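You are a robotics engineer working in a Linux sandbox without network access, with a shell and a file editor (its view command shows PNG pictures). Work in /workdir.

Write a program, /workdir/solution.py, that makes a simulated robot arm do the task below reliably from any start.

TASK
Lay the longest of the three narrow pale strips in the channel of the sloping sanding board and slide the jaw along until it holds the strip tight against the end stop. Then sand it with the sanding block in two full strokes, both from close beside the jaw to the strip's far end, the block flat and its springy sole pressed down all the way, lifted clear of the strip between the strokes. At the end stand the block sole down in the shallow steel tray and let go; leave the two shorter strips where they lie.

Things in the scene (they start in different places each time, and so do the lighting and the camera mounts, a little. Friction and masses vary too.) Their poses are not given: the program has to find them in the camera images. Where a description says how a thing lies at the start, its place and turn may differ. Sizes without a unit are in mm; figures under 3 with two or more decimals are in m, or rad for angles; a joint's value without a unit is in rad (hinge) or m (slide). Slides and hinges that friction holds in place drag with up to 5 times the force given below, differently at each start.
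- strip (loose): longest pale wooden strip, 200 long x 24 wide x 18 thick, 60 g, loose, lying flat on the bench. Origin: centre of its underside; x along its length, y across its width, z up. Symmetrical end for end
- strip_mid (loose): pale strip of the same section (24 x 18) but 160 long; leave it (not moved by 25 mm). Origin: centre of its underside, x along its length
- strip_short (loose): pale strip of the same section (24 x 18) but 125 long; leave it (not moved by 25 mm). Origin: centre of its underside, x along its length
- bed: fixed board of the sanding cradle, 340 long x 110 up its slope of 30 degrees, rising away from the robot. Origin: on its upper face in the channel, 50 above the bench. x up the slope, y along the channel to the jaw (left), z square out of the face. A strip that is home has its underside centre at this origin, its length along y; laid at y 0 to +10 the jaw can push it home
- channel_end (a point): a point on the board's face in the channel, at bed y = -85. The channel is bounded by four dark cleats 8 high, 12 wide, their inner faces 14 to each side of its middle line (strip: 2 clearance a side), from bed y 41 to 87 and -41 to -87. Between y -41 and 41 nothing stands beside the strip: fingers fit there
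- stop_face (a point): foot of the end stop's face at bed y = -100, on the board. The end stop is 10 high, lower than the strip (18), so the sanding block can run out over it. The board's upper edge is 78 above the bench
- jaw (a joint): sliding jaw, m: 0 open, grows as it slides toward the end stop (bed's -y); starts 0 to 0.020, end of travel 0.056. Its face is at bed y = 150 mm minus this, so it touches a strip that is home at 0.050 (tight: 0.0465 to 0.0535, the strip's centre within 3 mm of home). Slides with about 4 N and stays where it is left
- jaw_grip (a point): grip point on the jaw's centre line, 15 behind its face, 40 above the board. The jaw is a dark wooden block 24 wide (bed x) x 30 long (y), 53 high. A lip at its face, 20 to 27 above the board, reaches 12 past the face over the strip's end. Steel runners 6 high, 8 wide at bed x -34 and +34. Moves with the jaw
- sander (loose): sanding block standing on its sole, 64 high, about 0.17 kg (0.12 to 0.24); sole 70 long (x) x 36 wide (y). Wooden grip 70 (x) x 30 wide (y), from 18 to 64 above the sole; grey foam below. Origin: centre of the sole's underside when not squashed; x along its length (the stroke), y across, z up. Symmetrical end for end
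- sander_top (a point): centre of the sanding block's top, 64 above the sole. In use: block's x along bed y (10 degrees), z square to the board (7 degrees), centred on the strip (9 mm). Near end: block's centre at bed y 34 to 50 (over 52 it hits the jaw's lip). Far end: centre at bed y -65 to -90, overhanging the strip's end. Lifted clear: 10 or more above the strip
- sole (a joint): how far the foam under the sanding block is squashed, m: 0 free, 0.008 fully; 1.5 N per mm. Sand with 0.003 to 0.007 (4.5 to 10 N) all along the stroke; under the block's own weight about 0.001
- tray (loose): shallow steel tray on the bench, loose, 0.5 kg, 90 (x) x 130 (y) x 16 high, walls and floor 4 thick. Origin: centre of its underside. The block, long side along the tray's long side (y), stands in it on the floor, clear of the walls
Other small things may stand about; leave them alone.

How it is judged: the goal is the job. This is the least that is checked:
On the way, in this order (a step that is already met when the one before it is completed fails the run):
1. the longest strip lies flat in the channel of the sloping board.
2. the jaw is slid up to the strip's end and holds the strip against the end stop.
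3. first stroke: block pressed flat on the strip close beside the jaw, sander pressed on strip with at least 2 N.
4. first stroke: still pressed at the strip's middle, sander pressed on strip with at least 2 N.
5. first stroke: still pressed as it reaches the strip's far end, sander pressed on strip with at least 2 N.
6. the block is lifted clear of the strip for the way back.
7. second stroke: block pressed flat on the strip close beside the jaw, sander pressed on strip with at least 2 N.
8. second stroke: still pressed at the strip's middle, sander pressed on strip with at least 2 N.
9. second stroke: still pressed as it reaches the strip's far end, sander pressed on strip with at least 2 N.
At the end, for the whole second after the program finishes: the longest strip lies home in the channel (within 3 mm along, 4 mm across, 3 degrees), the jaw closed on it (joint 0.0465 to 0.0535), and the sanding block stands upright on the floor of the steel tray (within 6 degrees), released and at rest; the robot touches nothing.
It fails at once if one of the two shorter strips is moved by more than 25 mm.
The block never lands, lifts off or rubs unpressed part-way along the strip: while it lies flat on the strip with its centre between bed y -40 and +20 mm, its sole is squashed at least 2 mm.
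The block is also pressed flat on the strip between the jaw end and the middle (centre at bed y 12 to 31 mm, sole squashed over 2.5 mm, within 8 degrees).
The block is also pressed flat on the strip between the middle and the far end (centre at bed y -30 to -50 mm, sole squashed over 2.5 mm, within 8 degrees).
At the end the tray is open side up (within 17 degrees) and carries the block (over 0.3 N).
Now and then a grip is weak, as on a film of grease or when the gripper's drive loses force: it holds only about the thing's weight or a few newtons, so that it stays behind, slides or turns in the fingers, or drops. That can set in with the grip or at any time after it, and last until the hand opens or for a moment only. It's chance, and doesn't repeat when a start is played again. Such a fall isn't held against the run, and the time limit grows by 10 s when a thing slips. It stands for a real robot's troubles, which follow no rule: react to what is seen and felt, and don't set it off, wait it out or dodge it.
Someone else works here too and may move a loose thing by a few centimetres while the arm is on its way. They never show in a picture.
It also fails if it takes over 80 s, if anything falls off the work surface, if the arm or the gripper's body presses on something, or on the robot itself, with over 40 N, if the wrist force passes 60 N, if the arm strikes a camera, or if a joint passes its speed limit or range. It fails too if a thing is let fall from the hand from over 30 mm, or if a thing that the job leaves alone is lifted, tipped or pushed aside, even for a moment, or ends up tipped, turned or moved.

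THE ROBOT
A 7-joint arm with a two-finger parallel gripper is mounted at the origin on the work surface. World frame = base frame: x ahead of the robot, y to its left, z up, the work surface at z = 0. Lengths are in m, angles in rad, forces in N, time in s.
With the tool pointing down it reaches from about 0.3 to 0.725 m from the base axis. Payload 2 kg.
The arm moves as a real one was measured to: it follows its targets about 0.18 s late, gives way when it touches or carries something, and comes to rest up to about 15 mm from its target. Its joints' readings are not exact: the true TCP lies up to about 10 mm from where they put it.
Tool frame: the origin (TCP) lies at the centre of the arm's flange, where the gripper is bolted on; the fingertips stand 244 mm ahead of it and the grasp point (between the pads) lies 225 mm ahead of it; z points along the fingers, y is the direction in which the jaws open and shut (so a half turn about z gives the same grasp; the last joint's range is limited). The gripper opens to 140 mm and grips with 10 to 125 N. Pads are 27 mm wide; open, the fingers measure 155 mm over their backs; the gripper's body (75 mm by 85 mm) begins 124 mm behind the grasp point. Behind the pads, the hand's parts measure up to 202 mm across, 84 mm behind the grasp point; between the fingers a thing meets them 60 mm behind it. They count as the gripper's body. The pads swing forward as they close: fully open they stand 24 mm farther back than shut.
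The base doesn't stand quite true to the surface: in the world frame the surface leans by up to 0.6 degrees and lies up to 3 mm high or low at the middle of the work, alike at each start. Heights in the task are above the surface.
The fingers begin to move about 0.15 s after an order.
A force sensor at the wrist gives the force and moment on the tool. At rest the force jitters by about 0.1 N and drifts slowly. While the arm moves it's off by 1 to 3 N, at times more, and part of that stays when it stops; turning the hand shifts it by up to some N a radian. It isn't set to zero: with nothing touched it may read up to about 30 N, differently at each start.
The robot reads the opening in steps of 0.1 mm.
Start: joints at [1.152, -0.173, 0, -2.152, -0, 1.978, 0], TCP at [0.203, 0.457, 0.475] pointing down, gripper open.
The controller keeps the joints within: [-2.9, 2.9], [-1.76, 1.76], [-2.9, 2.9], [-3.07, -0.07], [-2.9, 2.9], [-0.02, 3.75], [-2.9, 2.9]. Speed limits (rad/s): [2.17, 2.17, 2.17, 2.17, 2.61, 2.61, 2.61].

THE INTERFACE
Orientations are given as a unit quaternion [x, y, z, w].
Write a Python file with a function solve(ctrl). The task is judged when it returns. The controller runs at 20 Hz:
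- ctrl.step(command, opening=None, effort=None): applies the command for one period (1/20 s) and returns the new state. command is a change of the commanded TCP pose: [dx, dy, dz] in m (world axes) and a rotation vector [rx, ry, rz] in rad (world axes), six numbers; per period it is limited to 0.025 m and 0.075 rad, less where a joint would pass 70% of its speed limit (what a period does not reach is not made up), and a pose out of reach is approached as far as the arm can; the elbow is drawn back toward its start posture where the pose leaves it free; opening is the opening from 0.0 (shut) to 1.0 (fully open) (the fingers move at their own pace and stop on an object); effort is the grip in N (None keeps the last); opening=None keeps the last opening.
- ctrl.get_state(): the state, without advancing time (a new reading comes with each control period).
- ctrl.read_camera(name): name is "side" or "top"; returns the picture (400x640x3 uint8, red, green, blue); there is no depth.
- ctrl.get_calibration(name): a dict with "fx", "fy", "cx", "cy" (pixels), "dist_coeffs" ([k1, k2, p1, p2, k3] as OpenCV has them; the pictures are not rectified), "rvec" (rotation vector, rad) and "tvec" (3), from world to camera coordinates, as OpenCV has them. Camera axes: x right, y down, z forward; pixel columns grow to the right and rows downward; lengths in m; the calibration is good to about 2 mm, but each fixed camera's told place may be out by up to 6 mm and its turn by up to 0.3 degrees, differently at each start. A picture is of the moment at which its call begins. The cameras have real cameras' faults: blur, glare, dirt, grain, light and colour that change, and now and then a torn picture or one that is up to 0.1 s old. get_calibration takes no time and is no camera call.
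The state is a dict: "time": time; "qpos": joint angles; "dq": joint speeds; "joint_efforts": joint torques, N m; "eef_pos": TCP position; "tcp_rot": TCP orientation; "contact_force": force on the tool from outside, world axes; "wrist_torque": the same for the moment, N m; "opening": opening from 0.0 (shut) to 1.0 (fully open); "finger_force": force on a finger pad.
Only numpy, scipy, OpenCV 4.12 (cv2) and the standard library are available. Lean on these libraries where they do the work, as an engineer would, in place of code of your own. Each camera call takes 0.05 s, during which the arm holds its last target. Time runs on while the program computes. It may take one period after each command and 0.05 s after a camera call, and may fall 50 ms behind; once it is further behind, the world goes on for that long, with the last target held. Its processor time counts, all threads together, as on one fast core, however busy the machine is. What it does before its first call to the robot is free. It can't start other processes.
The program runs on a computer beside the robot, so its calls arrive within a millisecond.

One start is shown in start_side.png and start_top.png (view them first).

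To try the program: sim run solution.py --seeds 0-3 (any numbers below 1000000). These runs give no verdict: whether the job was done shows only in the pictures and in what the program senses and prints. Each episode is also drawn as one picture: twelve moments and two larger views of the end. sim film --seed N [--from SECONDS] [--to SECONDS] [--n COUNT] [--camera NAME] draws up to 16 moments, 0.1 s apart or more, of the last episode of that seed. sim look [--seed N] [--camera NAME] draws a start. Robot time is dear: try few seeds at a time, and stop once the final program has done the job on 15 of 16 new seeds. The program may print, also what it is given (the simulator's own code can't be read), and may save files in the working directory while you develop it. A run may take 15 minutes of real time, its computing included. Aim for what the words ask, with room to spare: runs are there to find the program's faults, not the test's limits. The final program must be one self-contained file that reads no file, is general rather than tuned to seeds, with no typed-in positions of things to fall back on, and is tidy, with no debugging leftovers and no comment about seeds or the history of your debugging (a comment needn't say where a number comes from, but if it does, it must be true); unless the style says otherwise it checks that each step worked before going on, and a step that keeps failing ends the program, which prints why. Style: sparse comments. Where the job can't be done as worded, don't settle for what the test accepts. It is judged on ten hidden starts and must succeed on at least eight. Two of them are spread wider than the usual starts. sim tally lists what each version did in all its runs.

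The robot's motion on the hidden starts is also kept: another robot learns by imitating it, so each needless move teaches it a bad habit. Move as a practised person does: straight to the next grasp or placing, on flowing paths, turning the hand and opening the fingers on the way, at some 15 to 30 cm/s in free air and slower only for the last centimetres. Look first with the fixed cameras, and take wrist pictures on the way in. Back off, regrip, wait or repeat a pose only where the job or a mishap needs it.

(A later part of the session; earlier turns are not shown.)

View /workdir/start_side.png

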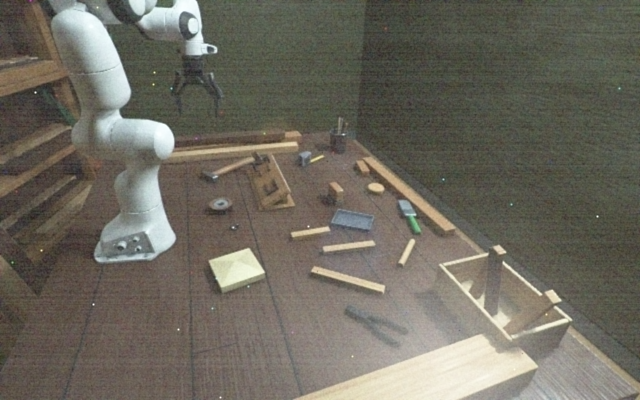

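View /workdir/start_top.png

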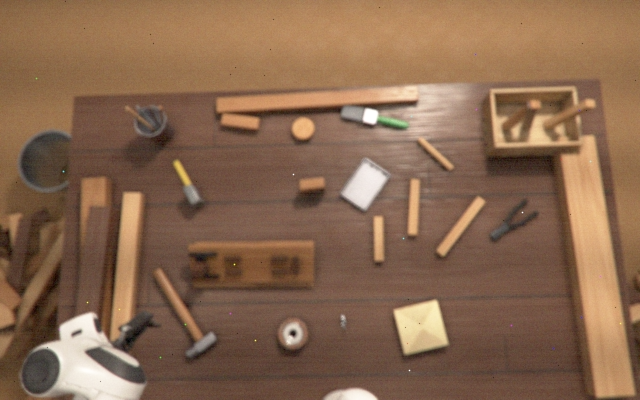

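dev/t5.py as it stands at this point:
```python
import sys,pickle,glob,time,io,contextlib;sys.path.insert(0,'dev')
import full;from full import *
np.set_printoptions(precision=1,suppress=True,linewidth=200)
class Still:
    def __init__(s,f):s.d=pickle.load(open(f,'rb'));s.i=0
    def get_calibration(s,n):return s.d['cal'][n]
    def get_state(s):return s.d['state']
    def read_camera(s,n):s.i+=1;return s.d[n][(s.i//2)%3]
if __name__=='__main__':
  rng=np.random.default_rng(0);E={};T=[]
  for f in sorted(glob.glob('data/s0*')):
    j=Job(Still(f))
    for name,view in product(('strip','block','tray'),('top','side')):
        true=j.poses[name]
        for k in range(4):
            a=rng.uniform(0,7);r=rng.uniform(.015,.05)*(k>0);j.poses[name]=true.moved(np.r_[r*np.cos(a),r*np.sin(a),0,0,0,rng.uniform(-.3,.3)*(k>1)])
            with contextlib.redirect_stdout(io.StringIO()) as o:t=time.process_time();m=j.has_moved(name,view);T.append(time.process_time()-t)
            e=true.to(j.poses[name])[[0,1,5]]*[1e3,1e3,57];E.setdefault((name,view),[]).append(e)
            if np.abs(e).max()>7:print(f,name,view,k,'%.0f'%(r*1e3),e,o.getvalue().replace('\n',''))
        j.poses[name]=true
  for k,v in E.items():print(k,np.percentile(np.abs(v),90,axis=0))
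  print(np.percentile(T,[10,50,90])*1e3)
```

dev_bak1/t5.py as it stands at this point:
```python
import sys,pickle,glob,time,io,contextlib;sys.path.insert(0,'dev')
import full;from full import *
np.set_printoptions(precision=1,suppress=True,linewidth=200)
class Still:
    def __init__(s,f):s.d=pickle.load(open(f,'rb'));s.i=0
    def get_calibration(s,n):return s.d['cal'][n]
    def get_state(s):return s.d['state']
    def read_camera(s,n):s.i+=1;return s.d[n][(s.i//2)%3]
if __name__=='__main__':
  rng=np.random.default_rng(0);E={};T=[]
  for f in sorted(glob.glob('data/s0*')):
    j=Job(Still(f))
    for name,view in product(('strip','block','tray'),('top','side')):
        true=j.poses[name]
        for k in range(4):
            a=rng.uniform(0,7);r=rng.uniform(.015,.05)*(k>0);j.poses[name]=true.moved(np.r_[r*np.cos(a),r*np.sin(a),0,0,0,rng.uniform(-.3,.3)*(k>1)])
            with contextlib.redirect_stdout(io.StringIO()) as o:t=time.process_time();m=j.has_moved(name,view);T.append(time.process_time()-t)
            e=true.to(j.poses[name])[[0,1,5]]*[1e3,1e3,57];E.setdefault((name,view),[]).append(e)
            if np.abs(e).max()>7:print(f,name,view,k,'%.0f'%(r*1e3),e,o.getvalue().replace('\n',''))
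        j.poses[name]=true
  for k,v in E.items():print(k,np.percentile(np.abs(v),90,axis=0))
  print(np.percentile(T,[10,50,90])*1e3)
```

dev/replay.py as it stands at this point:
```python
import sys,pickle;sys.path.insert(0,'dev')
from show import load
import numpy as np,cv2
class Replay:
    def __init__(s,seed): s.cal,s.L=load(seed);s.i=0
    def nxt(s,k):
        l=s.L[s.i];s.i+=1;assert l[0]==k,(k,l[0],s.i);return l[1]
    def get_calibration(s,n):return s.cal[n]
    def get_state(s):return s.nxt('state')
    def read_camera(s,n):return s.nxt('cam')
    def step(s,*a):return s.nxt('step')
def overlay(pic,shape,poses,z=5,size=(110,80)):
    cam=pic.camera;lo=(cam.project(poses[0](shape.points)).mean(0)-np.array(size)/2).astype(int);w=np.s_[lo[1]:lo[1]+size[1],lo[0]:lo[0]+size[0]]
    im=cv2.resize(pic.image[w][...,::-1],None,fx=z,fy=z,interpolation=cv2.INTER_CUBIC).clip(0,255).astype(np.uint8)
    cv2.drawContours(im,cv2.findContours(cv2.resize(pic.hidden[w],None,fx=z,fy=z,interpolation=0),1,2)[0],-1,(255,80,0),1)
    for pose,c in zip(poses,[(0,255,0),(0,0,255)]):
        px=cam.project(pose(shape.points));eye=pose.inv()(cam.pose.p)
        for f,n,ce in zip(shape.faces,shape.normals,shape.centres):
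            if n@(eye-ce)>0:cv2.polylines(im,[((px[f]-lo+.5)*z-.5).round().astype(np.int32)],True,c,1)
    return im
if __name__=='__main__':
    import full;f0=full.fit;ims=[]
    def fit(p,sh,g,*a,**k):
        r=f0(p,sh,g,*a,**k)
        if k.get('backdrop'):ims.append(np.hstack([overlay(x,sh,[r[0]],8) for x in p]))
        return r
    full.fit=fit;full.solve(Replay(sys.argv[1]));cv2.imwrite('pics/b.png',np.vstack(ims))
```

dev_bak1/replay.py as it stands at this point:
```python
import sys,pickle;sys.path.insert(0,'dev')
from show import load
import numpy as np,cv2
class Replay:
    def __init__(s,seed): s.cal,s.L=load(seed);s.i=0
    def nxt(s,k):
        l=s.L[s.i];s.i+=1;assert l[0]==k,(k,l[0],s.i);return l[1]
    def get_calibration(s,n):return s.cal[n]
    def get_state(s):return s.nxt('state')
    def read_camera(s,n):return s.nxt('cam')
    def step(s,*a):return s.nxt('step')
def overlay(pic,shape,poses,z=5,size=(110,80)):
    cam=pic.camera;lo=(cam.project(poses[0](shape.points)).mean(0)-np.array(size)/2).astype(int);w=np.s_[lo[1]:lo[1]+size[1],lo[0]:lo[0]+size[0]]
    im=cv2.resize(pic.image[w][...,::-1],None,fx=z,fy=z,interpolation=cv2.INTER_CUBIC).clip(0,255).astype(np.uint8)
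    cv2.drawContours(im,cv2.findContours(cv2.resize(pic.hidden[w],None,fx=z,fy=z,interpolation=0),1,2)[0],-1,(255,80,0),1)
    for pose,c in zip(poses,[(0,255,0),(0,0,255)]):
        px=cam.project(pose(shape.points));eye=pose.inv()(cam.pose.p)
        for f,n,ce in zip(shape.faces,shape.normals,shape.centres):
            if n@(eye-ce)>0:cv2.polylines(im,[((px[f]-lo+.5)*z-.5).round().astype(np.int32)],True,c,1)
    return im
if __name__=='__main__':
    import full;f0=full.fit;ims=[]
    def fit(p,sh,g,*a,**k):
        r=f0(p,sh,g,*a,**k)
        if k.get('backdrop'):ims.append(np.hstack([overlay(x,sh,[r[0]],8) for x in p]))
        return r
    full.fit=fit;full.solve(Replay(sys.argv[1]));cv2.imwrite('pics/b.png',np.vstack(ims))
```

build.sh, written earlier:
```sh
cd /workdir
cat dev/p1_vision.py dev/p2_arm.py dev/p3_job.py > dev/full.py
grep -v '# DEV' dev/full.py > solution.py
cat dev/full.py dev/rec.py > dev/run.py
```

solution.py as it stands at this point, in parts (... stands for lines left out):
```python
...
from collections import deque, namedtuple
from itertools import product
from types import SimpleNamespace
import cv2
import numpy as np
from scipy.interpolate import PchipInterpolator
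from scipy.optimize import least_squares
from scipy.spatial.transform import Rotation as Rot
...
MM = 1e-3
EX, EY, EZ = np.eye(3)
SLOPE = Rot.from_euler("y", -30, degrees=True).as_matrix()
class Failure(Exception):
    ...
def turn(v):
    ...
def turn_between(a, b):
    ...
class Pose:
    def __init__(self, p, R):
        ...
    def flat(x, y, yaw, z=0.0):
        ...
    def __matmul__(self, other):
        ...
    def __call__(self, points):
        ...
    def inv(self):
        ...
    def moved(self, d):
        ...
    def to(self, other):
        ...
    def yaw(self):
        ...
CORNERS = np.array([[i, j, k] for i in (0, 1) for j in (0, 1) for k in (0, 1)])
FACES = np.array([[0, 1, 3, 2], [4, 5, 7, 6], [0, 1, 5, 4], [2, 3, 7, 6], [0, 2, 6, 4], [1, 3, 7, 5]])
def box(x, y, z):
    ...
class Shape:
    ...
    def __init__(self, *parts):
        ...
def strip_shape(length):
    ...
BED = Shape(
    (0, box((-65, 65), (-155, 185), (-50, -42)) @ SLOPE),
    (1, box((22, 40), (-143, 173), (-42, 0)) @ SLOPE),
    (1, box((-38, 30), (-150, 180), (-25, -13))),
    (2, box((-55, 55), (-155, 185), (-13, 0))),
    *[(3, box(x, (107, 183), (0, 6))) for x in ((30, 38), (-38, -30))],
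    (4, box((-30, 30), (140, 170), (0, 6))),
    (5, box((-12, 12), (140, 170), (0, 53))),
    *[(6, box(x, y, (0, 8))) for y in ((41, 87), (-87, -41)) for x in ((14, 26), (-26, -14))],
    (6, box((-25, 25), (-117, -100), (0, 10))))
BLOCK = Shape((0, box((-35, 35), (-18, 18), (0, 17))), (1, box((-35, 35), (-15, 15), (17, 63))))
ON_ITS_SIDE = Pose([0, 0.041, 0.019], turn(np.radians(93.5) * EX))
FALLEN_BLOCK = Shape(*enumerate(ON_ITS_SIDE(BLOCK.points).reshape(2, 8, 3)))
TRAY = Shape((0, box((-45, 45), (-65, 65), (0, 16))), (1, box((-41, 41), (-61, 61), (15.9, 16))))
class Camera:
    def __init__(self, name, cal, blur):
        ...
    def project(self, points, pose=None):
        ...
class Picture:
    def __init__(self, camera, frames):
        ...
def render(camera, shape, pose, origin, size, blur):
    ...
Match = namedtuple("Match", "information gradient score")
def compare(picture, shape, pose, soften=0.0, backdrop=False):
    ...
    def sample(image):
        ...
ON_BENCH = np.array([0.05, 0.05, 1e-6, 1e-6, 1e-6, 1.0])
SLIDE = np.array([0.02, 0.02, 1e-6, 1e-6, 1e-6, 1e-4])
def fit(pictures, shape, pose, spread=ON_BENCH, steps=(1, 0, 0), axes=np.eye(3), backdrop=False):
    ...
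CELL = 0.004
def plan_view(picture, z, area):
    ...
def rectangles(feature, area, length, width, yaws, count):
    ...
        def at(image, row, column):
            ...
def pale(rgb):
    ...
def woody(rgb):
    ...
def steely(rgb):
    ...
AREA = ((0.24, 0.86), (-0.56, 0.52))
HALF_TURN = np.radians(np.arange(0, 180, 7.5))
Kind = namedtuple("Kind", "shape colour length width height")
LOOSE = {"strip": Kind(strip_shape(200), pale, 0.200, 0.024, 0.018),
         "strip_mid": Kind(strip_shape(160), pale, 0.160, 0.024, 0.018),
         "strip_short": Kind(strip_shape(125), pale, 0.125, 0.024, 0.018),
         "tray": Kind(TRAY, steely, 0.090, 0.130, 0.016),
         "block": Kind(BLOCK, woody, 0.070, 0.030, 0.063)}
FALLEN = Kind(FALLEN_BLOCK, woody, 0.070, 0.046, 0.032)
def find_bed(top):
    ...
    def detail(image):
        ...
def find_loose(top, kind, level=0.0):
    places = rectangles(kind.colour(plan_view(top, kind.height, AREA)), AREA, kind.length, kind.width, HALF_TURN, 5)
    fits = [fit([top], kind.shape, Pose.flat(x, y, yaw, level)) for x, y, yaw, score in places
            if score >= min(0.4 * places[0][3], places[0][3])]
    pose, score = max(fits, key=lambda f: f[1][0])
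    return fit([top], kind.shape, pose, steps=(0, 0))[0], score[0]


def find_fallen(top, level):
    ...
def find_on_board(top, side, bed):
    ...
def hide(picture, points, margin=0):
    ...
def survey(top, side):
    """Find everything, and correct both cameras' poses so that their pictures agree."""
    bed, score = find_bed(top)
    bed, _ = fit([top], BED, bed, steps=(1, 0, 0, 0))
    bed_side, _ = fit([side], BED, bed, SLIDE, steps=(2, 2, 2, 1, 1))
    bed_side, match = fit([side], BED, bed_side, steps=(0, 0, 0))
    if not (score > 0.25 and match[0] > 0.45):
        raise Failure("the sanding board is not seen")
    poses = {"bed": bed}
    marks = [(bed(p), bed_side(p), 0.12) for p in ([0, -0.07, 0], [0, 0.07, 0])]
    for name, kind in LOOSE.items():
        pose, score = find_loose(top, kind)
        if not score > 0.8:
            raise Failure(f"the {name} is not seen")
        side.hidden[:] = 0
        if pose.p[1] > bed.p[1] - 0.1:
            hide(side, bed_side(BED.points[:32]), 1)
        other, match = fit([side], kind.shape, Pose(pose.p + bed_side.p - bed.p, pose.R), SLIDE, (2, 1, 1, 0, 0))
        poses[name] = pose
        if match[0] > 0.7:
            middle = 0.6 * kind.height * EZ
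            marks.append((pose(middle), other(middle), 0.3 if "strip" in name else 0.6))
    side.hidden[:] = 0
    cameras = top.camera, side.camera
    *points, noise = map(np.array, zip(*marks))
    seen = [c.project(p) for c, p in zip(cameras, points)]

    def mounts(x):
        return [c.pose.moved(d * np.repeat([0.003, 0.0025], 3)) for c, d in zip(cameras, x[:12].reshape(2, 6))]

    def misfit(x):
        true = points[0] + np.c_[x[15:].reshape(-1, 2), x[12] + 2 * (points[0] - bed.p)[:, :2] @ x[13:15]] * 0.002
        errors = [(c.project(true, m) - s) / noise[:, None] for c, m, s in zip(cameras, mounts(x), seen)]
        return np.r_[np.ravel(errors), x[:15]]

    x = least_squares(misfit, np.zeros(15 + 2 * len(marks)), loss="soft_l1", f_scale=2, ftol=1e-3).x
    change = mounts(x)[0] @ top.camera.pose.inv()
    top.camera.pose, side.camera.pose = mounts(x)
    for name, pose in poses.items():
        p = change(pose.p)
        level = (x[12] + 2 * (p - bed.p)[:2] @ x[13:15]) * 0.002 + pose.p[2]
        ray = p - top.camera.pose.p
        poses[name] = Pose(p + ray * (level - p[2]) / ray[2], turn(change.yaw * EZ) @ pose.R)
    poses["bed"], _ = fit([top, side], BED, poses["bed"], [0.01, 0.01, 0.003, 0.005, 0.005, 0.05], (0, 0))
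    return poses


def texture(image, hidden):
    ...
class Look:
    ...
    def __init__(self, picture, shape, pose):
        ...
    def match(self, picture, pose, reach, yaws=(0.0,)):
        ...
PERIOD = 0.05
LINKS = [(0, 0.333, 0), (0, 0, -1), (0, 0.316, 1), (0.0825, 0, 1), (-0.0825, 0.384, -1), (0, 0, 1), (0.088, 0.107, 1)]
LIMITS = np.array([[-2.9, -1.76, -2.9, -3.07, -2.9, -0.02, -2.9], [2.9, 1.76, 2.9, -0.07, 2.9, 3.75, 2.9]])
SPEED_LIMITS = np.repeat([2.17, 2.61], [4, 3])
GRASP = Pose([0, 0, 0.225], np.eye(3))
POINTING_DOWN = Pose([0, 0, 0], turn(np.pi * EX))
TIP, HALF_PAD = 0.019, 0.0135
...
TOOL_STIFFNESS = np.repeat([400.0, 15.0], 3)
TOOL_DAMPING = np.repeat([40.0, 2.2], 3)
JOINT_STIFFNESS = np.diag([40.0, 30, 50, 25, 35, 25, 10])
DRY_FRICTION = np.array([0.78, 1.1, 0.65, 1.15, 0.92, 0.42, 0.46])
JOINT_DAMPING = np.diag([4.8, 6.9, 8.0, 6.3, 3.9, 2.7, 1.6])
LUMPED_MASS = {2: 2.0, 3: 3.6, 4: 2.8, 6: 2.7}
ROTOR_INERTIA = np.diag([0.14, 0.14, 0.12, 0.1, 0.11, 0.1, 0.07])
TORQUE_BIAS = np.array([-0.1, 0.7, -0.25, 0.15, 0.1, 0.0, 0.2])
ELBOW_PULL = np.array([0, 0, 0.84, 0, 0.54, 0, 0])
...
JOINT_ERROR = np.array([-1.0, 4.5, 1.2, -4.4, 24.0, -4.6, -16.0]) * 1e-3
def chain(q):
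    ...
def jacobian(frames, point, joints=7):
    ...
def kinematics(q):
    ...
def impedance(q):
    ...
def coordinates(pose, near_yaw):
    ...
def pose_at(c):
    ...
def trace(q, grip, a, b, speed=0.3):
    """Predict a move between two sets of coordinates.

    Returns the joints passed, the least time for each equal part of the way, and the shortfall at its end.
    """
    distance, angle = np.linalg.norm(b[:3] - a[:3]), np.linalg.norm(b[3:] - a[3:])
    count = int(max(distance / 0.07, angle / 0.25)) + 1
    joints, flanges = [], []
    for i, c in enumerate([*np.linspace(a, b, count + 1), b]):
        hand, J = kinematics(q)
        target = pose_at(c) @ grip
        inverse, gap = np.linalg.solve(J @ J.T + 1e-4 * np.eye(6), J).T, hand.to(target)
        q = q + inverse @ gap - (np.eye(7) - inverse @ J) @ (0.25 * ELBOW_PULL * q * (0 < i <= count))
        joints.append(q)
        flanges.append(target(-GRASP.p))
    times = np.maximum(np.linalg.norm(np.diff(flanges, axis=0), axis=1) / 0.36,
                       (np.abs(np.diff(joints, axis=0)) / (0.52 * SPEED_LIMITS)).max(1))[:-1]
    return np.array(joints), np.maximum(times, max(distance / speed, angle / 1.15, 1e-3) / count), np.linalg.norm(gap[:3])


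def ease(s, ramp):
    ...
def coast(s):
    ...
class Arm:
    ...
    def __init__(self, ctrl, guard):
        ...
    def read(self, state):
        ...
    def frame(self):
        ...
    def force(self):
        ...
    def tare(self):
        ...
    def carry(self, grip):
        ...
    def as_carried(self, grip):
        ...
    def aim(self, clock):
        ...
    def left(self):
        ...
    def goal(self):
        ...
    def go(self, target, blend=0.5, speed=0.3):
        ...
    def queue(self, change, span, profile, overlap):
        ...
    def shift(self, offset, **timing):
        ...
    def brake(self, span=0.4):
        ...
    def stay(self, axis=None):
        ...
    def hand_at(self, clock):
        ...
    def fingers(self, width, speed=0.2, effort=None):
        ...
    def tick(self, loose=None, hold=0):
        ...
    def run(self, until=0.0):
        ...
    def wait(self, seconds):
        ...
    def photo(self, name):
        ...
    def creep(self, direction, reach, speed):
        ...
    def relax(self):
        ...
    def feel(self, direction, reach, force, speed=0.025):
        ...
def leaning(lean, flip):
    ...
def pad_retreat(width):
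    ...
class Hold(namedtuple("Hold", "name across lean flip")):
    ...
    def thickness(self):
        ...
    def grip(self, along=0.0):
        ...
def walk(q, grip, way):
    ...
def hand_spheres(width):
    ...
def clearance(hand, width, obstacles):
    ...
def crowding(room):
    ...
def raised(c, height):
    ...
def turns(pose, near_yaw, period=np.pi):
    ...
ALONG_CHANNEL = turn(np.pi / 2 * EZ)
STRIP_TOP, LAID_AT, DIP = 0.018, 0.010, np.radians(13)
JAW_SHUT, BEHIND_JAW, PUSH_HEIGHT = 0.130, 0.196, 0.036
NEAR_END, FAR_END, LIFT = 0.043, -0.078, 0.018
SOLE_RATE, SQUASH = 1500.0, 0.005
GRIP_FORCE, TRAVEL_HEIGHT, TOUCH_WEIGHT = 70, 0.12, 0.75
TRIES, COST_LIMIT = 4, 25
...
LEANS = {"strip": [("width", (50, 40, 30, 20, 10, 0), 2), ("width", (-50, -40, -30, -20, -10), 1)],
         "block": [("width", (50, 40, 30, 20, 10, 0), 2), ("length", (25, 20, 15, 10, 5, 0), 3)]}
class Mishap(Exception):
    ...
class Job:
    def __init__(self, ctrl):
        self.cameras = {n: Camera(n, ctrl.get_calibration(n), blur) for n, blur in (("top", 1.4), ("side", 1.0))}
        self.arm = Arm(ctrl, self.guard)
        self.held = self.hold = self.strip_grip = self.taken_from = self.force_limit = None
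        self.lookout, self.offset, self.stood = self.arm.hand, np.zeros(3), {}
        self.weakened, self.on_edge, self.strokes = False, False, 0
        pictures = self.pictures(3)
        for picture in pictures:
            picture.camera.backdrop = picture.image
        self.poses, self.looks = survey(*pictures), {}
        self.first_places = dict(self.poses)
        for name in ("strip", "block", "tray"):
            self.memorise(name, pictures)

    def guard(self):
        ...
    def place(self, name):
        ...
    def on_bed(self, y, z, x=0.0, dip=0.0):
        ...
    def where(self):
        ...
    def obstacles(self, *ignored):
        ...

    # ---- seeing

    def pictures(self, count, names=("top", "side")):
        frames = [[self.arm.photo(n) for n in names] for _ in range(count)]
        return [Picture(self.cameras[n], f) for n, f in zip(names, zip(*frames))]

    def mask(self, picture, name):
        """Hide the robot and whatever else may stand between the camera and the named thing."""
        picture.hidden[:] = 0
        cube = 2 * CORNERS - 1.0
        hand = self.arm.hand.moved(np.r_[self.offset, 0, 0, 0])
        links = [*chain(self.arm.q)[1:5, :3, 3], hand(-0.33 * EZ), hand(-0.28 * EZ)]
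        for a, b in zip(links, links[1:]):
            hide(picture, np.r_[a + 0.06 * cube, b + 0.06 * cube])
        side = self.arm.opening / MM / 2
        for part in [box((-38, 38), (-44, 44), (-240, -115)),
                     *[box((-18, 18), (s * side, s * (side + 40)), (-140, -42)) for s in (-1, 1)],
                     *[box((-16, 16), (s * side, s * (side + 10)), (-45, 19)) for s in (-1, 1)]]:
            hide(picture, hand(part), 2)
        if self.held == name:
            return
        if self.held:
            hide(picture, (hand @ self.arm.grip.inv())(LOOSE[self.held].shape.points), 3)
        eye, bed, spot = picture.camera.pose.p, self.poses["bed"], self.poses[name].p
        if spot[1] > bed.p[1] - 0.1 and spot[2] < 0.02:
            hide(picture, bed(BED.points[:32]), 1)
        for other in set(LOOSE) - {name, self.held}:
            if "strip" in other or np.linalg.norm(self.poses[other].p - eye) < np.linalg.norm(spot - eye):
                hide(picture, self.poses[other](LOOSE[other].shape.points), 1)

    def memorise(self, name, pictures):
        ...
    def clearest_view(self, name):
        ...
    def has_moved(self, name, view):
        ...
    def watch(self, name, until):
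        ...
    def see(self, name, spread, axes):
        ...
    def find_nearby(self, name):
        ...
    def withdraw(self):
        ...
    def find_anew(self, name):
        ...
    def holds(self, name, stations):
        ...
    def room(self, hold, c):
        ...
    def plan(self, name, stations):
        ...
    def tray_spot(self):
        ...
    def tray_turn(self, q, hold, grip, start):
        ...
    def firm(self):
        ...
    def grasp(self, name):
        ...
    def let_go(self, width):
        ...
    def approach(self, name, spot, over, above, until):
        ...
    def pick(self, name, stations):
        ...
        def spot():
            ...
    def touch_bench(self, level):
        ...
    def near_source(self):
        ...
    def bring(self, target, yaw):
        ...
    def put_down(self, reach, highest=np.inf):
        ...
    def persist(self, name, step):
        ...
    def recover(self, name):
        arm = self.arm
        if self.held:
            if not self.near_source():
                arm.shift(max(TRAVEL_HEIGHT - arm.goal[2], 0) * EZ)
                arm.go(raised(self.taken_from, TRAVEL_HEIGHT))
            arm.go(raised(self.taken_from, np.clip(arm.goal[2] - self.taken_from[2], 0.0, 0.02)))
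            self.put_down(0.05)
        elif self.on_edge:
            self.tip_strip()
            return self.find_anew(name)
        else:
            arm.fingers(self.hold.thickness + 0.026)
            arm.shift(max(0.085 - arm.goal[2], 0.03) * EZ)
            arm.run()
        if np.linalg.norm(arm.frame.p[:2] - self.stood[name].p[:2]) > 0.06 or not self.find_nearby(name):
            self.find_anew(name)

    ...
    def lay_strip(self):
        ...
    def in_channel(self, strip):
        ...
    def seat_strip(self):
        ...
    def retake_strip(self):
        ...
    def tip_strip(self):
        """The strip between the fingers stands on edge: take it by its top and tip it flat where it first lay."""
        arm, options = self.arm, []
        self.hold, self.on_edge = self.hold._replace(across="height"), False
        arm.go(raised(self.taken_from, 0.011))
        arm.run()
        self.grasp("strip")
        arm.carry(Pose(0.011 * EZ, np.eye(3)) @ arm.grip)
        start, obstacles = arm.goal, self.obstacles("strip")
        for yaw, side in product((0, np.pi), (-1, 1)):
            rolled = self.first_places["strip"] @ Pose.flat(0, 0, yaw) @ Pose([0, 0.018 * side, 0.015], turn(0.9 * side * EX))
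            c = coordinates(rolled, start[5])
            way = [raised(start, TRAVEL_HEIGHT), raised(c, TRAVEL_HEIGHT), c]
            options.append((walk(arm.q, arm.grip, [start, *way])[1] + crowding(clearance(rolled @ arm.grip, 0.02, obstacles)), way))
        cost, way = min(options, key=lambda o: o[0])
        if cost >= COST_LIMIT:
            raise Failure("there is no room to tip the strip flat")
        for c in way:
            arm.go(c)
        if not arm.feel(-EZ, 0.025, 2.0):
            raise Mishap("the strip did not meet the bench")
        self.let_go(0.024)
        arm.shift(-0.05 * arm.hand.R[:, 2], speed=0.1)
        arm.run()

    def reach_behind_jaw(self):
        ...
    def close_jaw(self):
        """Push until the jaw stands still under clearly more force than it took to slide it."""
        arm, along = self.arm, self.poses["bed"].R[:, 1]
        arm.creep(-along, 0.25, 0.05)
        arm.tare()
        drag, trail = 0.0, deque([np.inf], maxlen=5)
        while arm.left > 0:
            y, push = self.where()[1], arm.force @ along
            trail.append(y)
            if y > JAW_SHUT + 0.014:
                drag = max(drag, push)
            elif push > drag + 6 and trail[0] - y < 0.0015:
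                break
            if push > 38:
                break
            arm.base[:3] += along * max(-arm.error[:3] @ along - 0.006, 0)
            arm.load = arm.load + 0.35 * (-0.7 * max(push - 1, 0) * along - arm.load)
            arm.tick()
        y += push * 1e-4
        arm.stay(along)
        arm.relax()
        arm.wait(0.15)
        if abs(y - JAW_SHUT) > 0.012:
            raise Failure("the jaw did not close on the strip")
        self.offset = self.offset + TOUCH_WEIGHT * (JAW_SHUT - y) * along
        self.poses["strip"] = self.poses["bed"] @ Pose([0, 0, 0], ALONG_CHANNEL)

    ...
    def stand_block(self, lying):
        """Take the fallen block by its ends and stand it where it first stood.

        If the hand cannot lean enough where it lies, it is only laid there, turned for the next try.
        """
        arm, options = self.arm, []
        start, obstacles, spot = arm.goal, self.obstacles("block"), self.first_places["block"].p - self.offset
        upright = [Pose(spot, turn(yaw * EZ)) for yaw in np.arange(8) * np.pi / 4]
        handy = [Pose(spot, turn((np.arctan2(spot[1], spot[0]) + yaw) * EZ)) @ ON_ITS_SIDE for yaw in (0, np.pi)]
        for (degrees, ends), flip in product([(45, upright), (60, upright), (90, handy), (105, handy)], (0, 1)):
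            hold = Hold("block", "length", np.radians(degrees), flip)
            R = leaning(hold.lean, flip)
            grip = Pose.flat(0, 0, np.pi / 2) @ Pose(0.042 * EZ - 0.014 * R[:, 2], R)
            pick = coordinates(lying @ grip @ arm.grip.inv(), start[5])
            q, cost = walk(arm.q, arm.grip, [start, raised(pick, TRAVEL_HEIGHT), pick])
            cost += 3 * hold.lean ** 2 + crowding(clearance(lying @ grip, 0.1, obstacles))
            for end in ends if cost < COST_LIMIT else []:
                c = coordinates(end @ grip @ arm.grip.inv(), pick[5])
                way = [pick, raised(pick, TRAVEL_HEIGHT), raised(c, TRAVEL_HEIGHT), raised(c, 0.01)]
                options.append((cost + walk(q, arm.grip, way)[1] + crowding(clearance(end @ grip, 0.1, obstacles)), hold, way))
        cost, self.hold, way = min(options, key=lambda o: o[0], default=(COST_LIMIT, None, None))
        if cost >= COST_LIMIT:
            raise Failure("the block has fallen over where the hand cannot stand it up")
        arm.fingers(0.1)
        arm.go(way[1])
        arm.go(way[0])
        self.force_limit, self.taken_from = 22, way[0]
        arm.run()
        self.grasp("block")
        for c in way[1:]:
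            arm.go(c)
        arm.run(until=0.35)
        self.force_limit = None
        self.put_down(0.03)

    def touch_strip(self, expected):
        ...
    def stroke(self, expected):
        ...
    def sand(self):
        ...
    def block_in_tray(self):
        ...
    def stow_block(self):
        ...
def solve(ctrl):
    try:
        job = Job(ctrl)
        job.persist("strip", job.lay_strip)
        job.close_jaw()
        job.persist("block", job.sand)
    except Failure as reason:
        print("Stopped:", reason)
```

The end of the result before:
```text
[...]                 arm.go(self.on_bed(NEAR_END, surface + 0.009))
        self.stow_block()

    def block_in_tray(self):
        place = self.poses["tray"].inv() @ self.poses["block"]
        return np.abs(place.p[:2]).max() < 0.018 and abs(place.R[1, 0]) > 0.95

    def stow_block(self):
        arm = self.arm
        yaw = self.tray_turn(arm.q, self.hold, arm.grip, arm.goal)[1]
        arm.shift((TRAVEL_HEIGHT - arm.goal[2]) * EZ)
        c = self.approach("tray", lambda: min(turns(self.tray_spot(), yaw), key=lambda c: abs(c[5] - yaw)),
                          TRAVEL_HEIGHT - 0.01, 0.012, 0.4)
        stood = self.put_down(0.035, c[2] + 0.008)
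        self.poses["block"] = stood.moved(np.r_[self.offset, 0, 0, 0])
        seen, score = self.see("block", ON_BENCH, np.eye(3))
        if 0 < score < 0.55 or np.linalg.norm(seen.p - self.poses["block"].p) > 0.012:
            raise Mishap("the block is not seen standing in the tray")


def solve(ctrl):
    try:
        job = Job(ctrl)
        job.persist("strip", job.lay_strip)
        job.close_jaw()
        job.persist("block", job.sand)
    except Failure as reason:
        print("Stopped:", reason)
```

```bash
cd /workdir && cat > dev/t19.py <<'E'
import sys;sys.path.insert(0,'dev')
from t5 import Still
from replay import Replay
import full,glob
from full import *
np.set_printoptions(precision=2,suppress=True,linewidth=200,floatmode='fixed')
f0=full.find_loose;b0=full.find_bed;S=[]
def fl(top,kind,level=0.):
    places = rectangles(kind.colour(plan_view(top, kind.height, AREA)), AREA, kind.length, kind.width, HALF_TURN, 5)
    p,s=f0(top,kind,level);o=[(fit([top],kind.shape,Pose.flat(x,y,yaw,level))[1][0]) for x,y,yaw,sc in places if np.hypot(x-p.p[0],y-p.p[1])>.03 and sc>=.4*places[0][3]]
    S.extend([s,max(o+[0])]);return p,s
def fb(top):
    r=b0(top);S.append(r[1]);return r
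full.find_loose=fl;full.find_bed=fb;A=[]
for c in [Still(f) for f in sorted(glob.glob('data/s0??.pkl'))]+[Replay(s) for s in range(2,19)]:
    S.clear();j=Job(c);A.append(list(S))
A=np.array(A);print('bed, then best/rival for',list(LOOSE));print(A.min(0));print(A.max(0));print((A[:,1::2]-A[:,2::2]).min(0))
E
OPENBLAS_NUM_THREADS=1 python3 dev/t19.py
```

```text
bed, then best/rival for ['strip', 'strip_mid', 'strip_short', 'tray', 'block']
[0.37 0.94 0.00 0.93 0.00 0.94 0.81 0.89 0.00 0.89 0.68]
[0.72 0.99 0.87 0.99 0.89 0.99 0.94 0.98 0.00 0.98 0.81]
[0.07 0.05 0.01 0.89 0.11]
```

```bash
cd /workdir && python3 - <<'E'
def sub(p,a,b,n=1):
    assert p.count(a)>=1,a
    return p.replace(a,b)
p=open('dev/p1_vision.py').read()
p=sub(p,"    pose, score = max(fits, key=lambda f: f[1][0])\n","    # Offcuts beyond the arm's reach can look much alike.\n    pose, score = max(fits, key=lambda f: f[1][0] - 0.05 * (np.hypot(*f[0].p[:2]) > 0.78))\n")
p=sub(p,"if not score > 0.8:","if not score > 0.75:")
open('dev/p1_vision.py','w').write(p)
p=open('dev/p2_arm.py').read()
p=sub(p,'''    return np.array(joints), np.maximum(times, max(distance / speed, angle / 1.15, 1e-3) / count), np.linalg.norm(gap[:3])
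''','''    least = max(distance / speed, angle / 1.15, 1e-3) / count
    return np.array(joints), np.maximum(times, least), np.linalg.norm(gap[:3])
''')
open('dev/p2_arm.py','w').write(p)
p=open('dev/p3_job.py').read()
p=sub(p,'''        pictures = self.pictures(3)
        for picture in pictures:
            picture.camera.backdrop = picture.image
        self.poses, self.looks = survey(*pictures), {}
        self.first_places = dict(self.poses)
''','''        pictures, self.poses = self.first_look()
        self.first_places, self.looks = dict(self.poses), {}
        for picture in pictures:
            picture.camera.backdrop = picture.image
''')
p=sub(p,'''    def mask(self, picture, name):''','''    def first_look(self):
        for tries_left in reversed(range(TRIES)):
            pictures = self.pictures(3)
            try:
                return pictures, survey(*pictures)
            except Failure:
                if not tries_left:
                    raise

    def mask(self, picture, name):''')
p=sub(p,'''        start, obstacles = arm.goal, self.obstacles("strip")
        for yaw, side in product((0, np.pi), (-1, 1)):
            rolled = self.first_places["strip"] @ Pose.flat''','''        start, obstacles, spot = arm.goal, self.obstacles("strip"), self.first_places["strip"]
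        for yaw, side in product((0, np.pi), (-1, 1)):
            rolled = spot @ Pose.flat''')
p=sub(p,'''            options.append((walk(arm.q, arm.grip, [start, *way])[1] + crowding(clearance(rolled @ arm.grip, 0.02, obstacles)), way))
''','''            room = clearance(rolled @ arm.grip, 0.02, obstacles)
            options.append((walk(arm.q, arm.grip, [start, *way])[1] + crowding(room), way))
''')
p=sub(p,'''                options.append((cost + walk(q, arm.grip, way)[1] + crowding(clearance(end @ grip, 0.1, obstacles)), hold, way))
''','''                room = clearance(end @ grip, 0.1, obstacles)
                options.append((cost + walk(q, arm.grip, way)[1] + crowding(room), hold, way))
''')
p=sub(p,'''        job.persist("block", job.sand)
''','''        job.persist("block", job.sand)
        print("Done: strip clamped, two strokes made, block in the tray")
''')
p=sub(p,'''        y += push * 1e-4
''','''        y += push * 1e-4  # allows for the hand's flex
''')
p=sub(p,'''            self.tip_strip()
            return self.find_anew(name)
        else:''','''            self.tip_strip()
            self.find_anew(name)
            return
        else:''')
open('dev/p3_job.py','w').write(p)
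E
sh dev/build.sh; awk 'length>120{print FILENAME": "FNR": "length}' solution.py; grep -n "DEV\|DUMP\|MEASURE\|open(\|seed\|print" solution.py; tail -5 solution.py; OPENBLAS_NUM_THREADS=1 python3 dev/t19.py | tail -3;  OPENBLAS_NUM_THREADS=1 python3 dev/t7.py | cut -c1-200 | (head -3; tail -2); python3 - <<'E'
import ast,re
s=open('/workdir/solution.py').read();t=ast.parse(s)
names=[n.name for n in ast.walk(t) if isinstance(n,(ast.FunctionDef,ast.ClassDef))]+[x.id for n in t.body if isinstance(n,ast.Assign) for x in ast.walk(n.targets[0]) if isinstance(x,ast.Name)]+[a.asname or a.name for n in t.body if isinstance(n,(ast.Import,ast.ImportFrom)) for a in n.names]
print('unused',[n for n in names if len(re.findall(r'\b'+n+r'\b',s))<2])
E
```

```text
1184:                print(f"{arm.time:.1f} s: {mishap}")
1479:        print("Done: strip clamped, two strokes made, block in the tray")
1481:        print("Stopped:", reason)
        job.close_jaw()
        job.persist("block", job.sand)
        print("Done: strip clamped, two strokes made, block in the tray")
    except Failure as reason:
        print("Stopped:", reason)
[0.37 0.94 0.00 0.93 0.00 0.94 0.81 0.89 0.00 0.89 0.68]
[0.72 0.99 0.87 0.99 0.89 0.99 0.94 0.98 0.00 0.98 0.81]
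[0.07 0.05 0.01 0.89 0.11]
(34, None, 'plan 0.00 strip () [25]\n', array([0.39, 0.23, 0.05]), array([0.66, 0.11, 0.  ]), np.float64(2.4759951716860638), array([ 0.69, -0.02,  0.  ]), np.float64(2.7270463294341476))
end frac 0.6443514644351465 neg 0.008368200836820083 0.0
end cost lean ms q4min q4max q7 q5 q6
unused ['__matmul__', '__call__']
```

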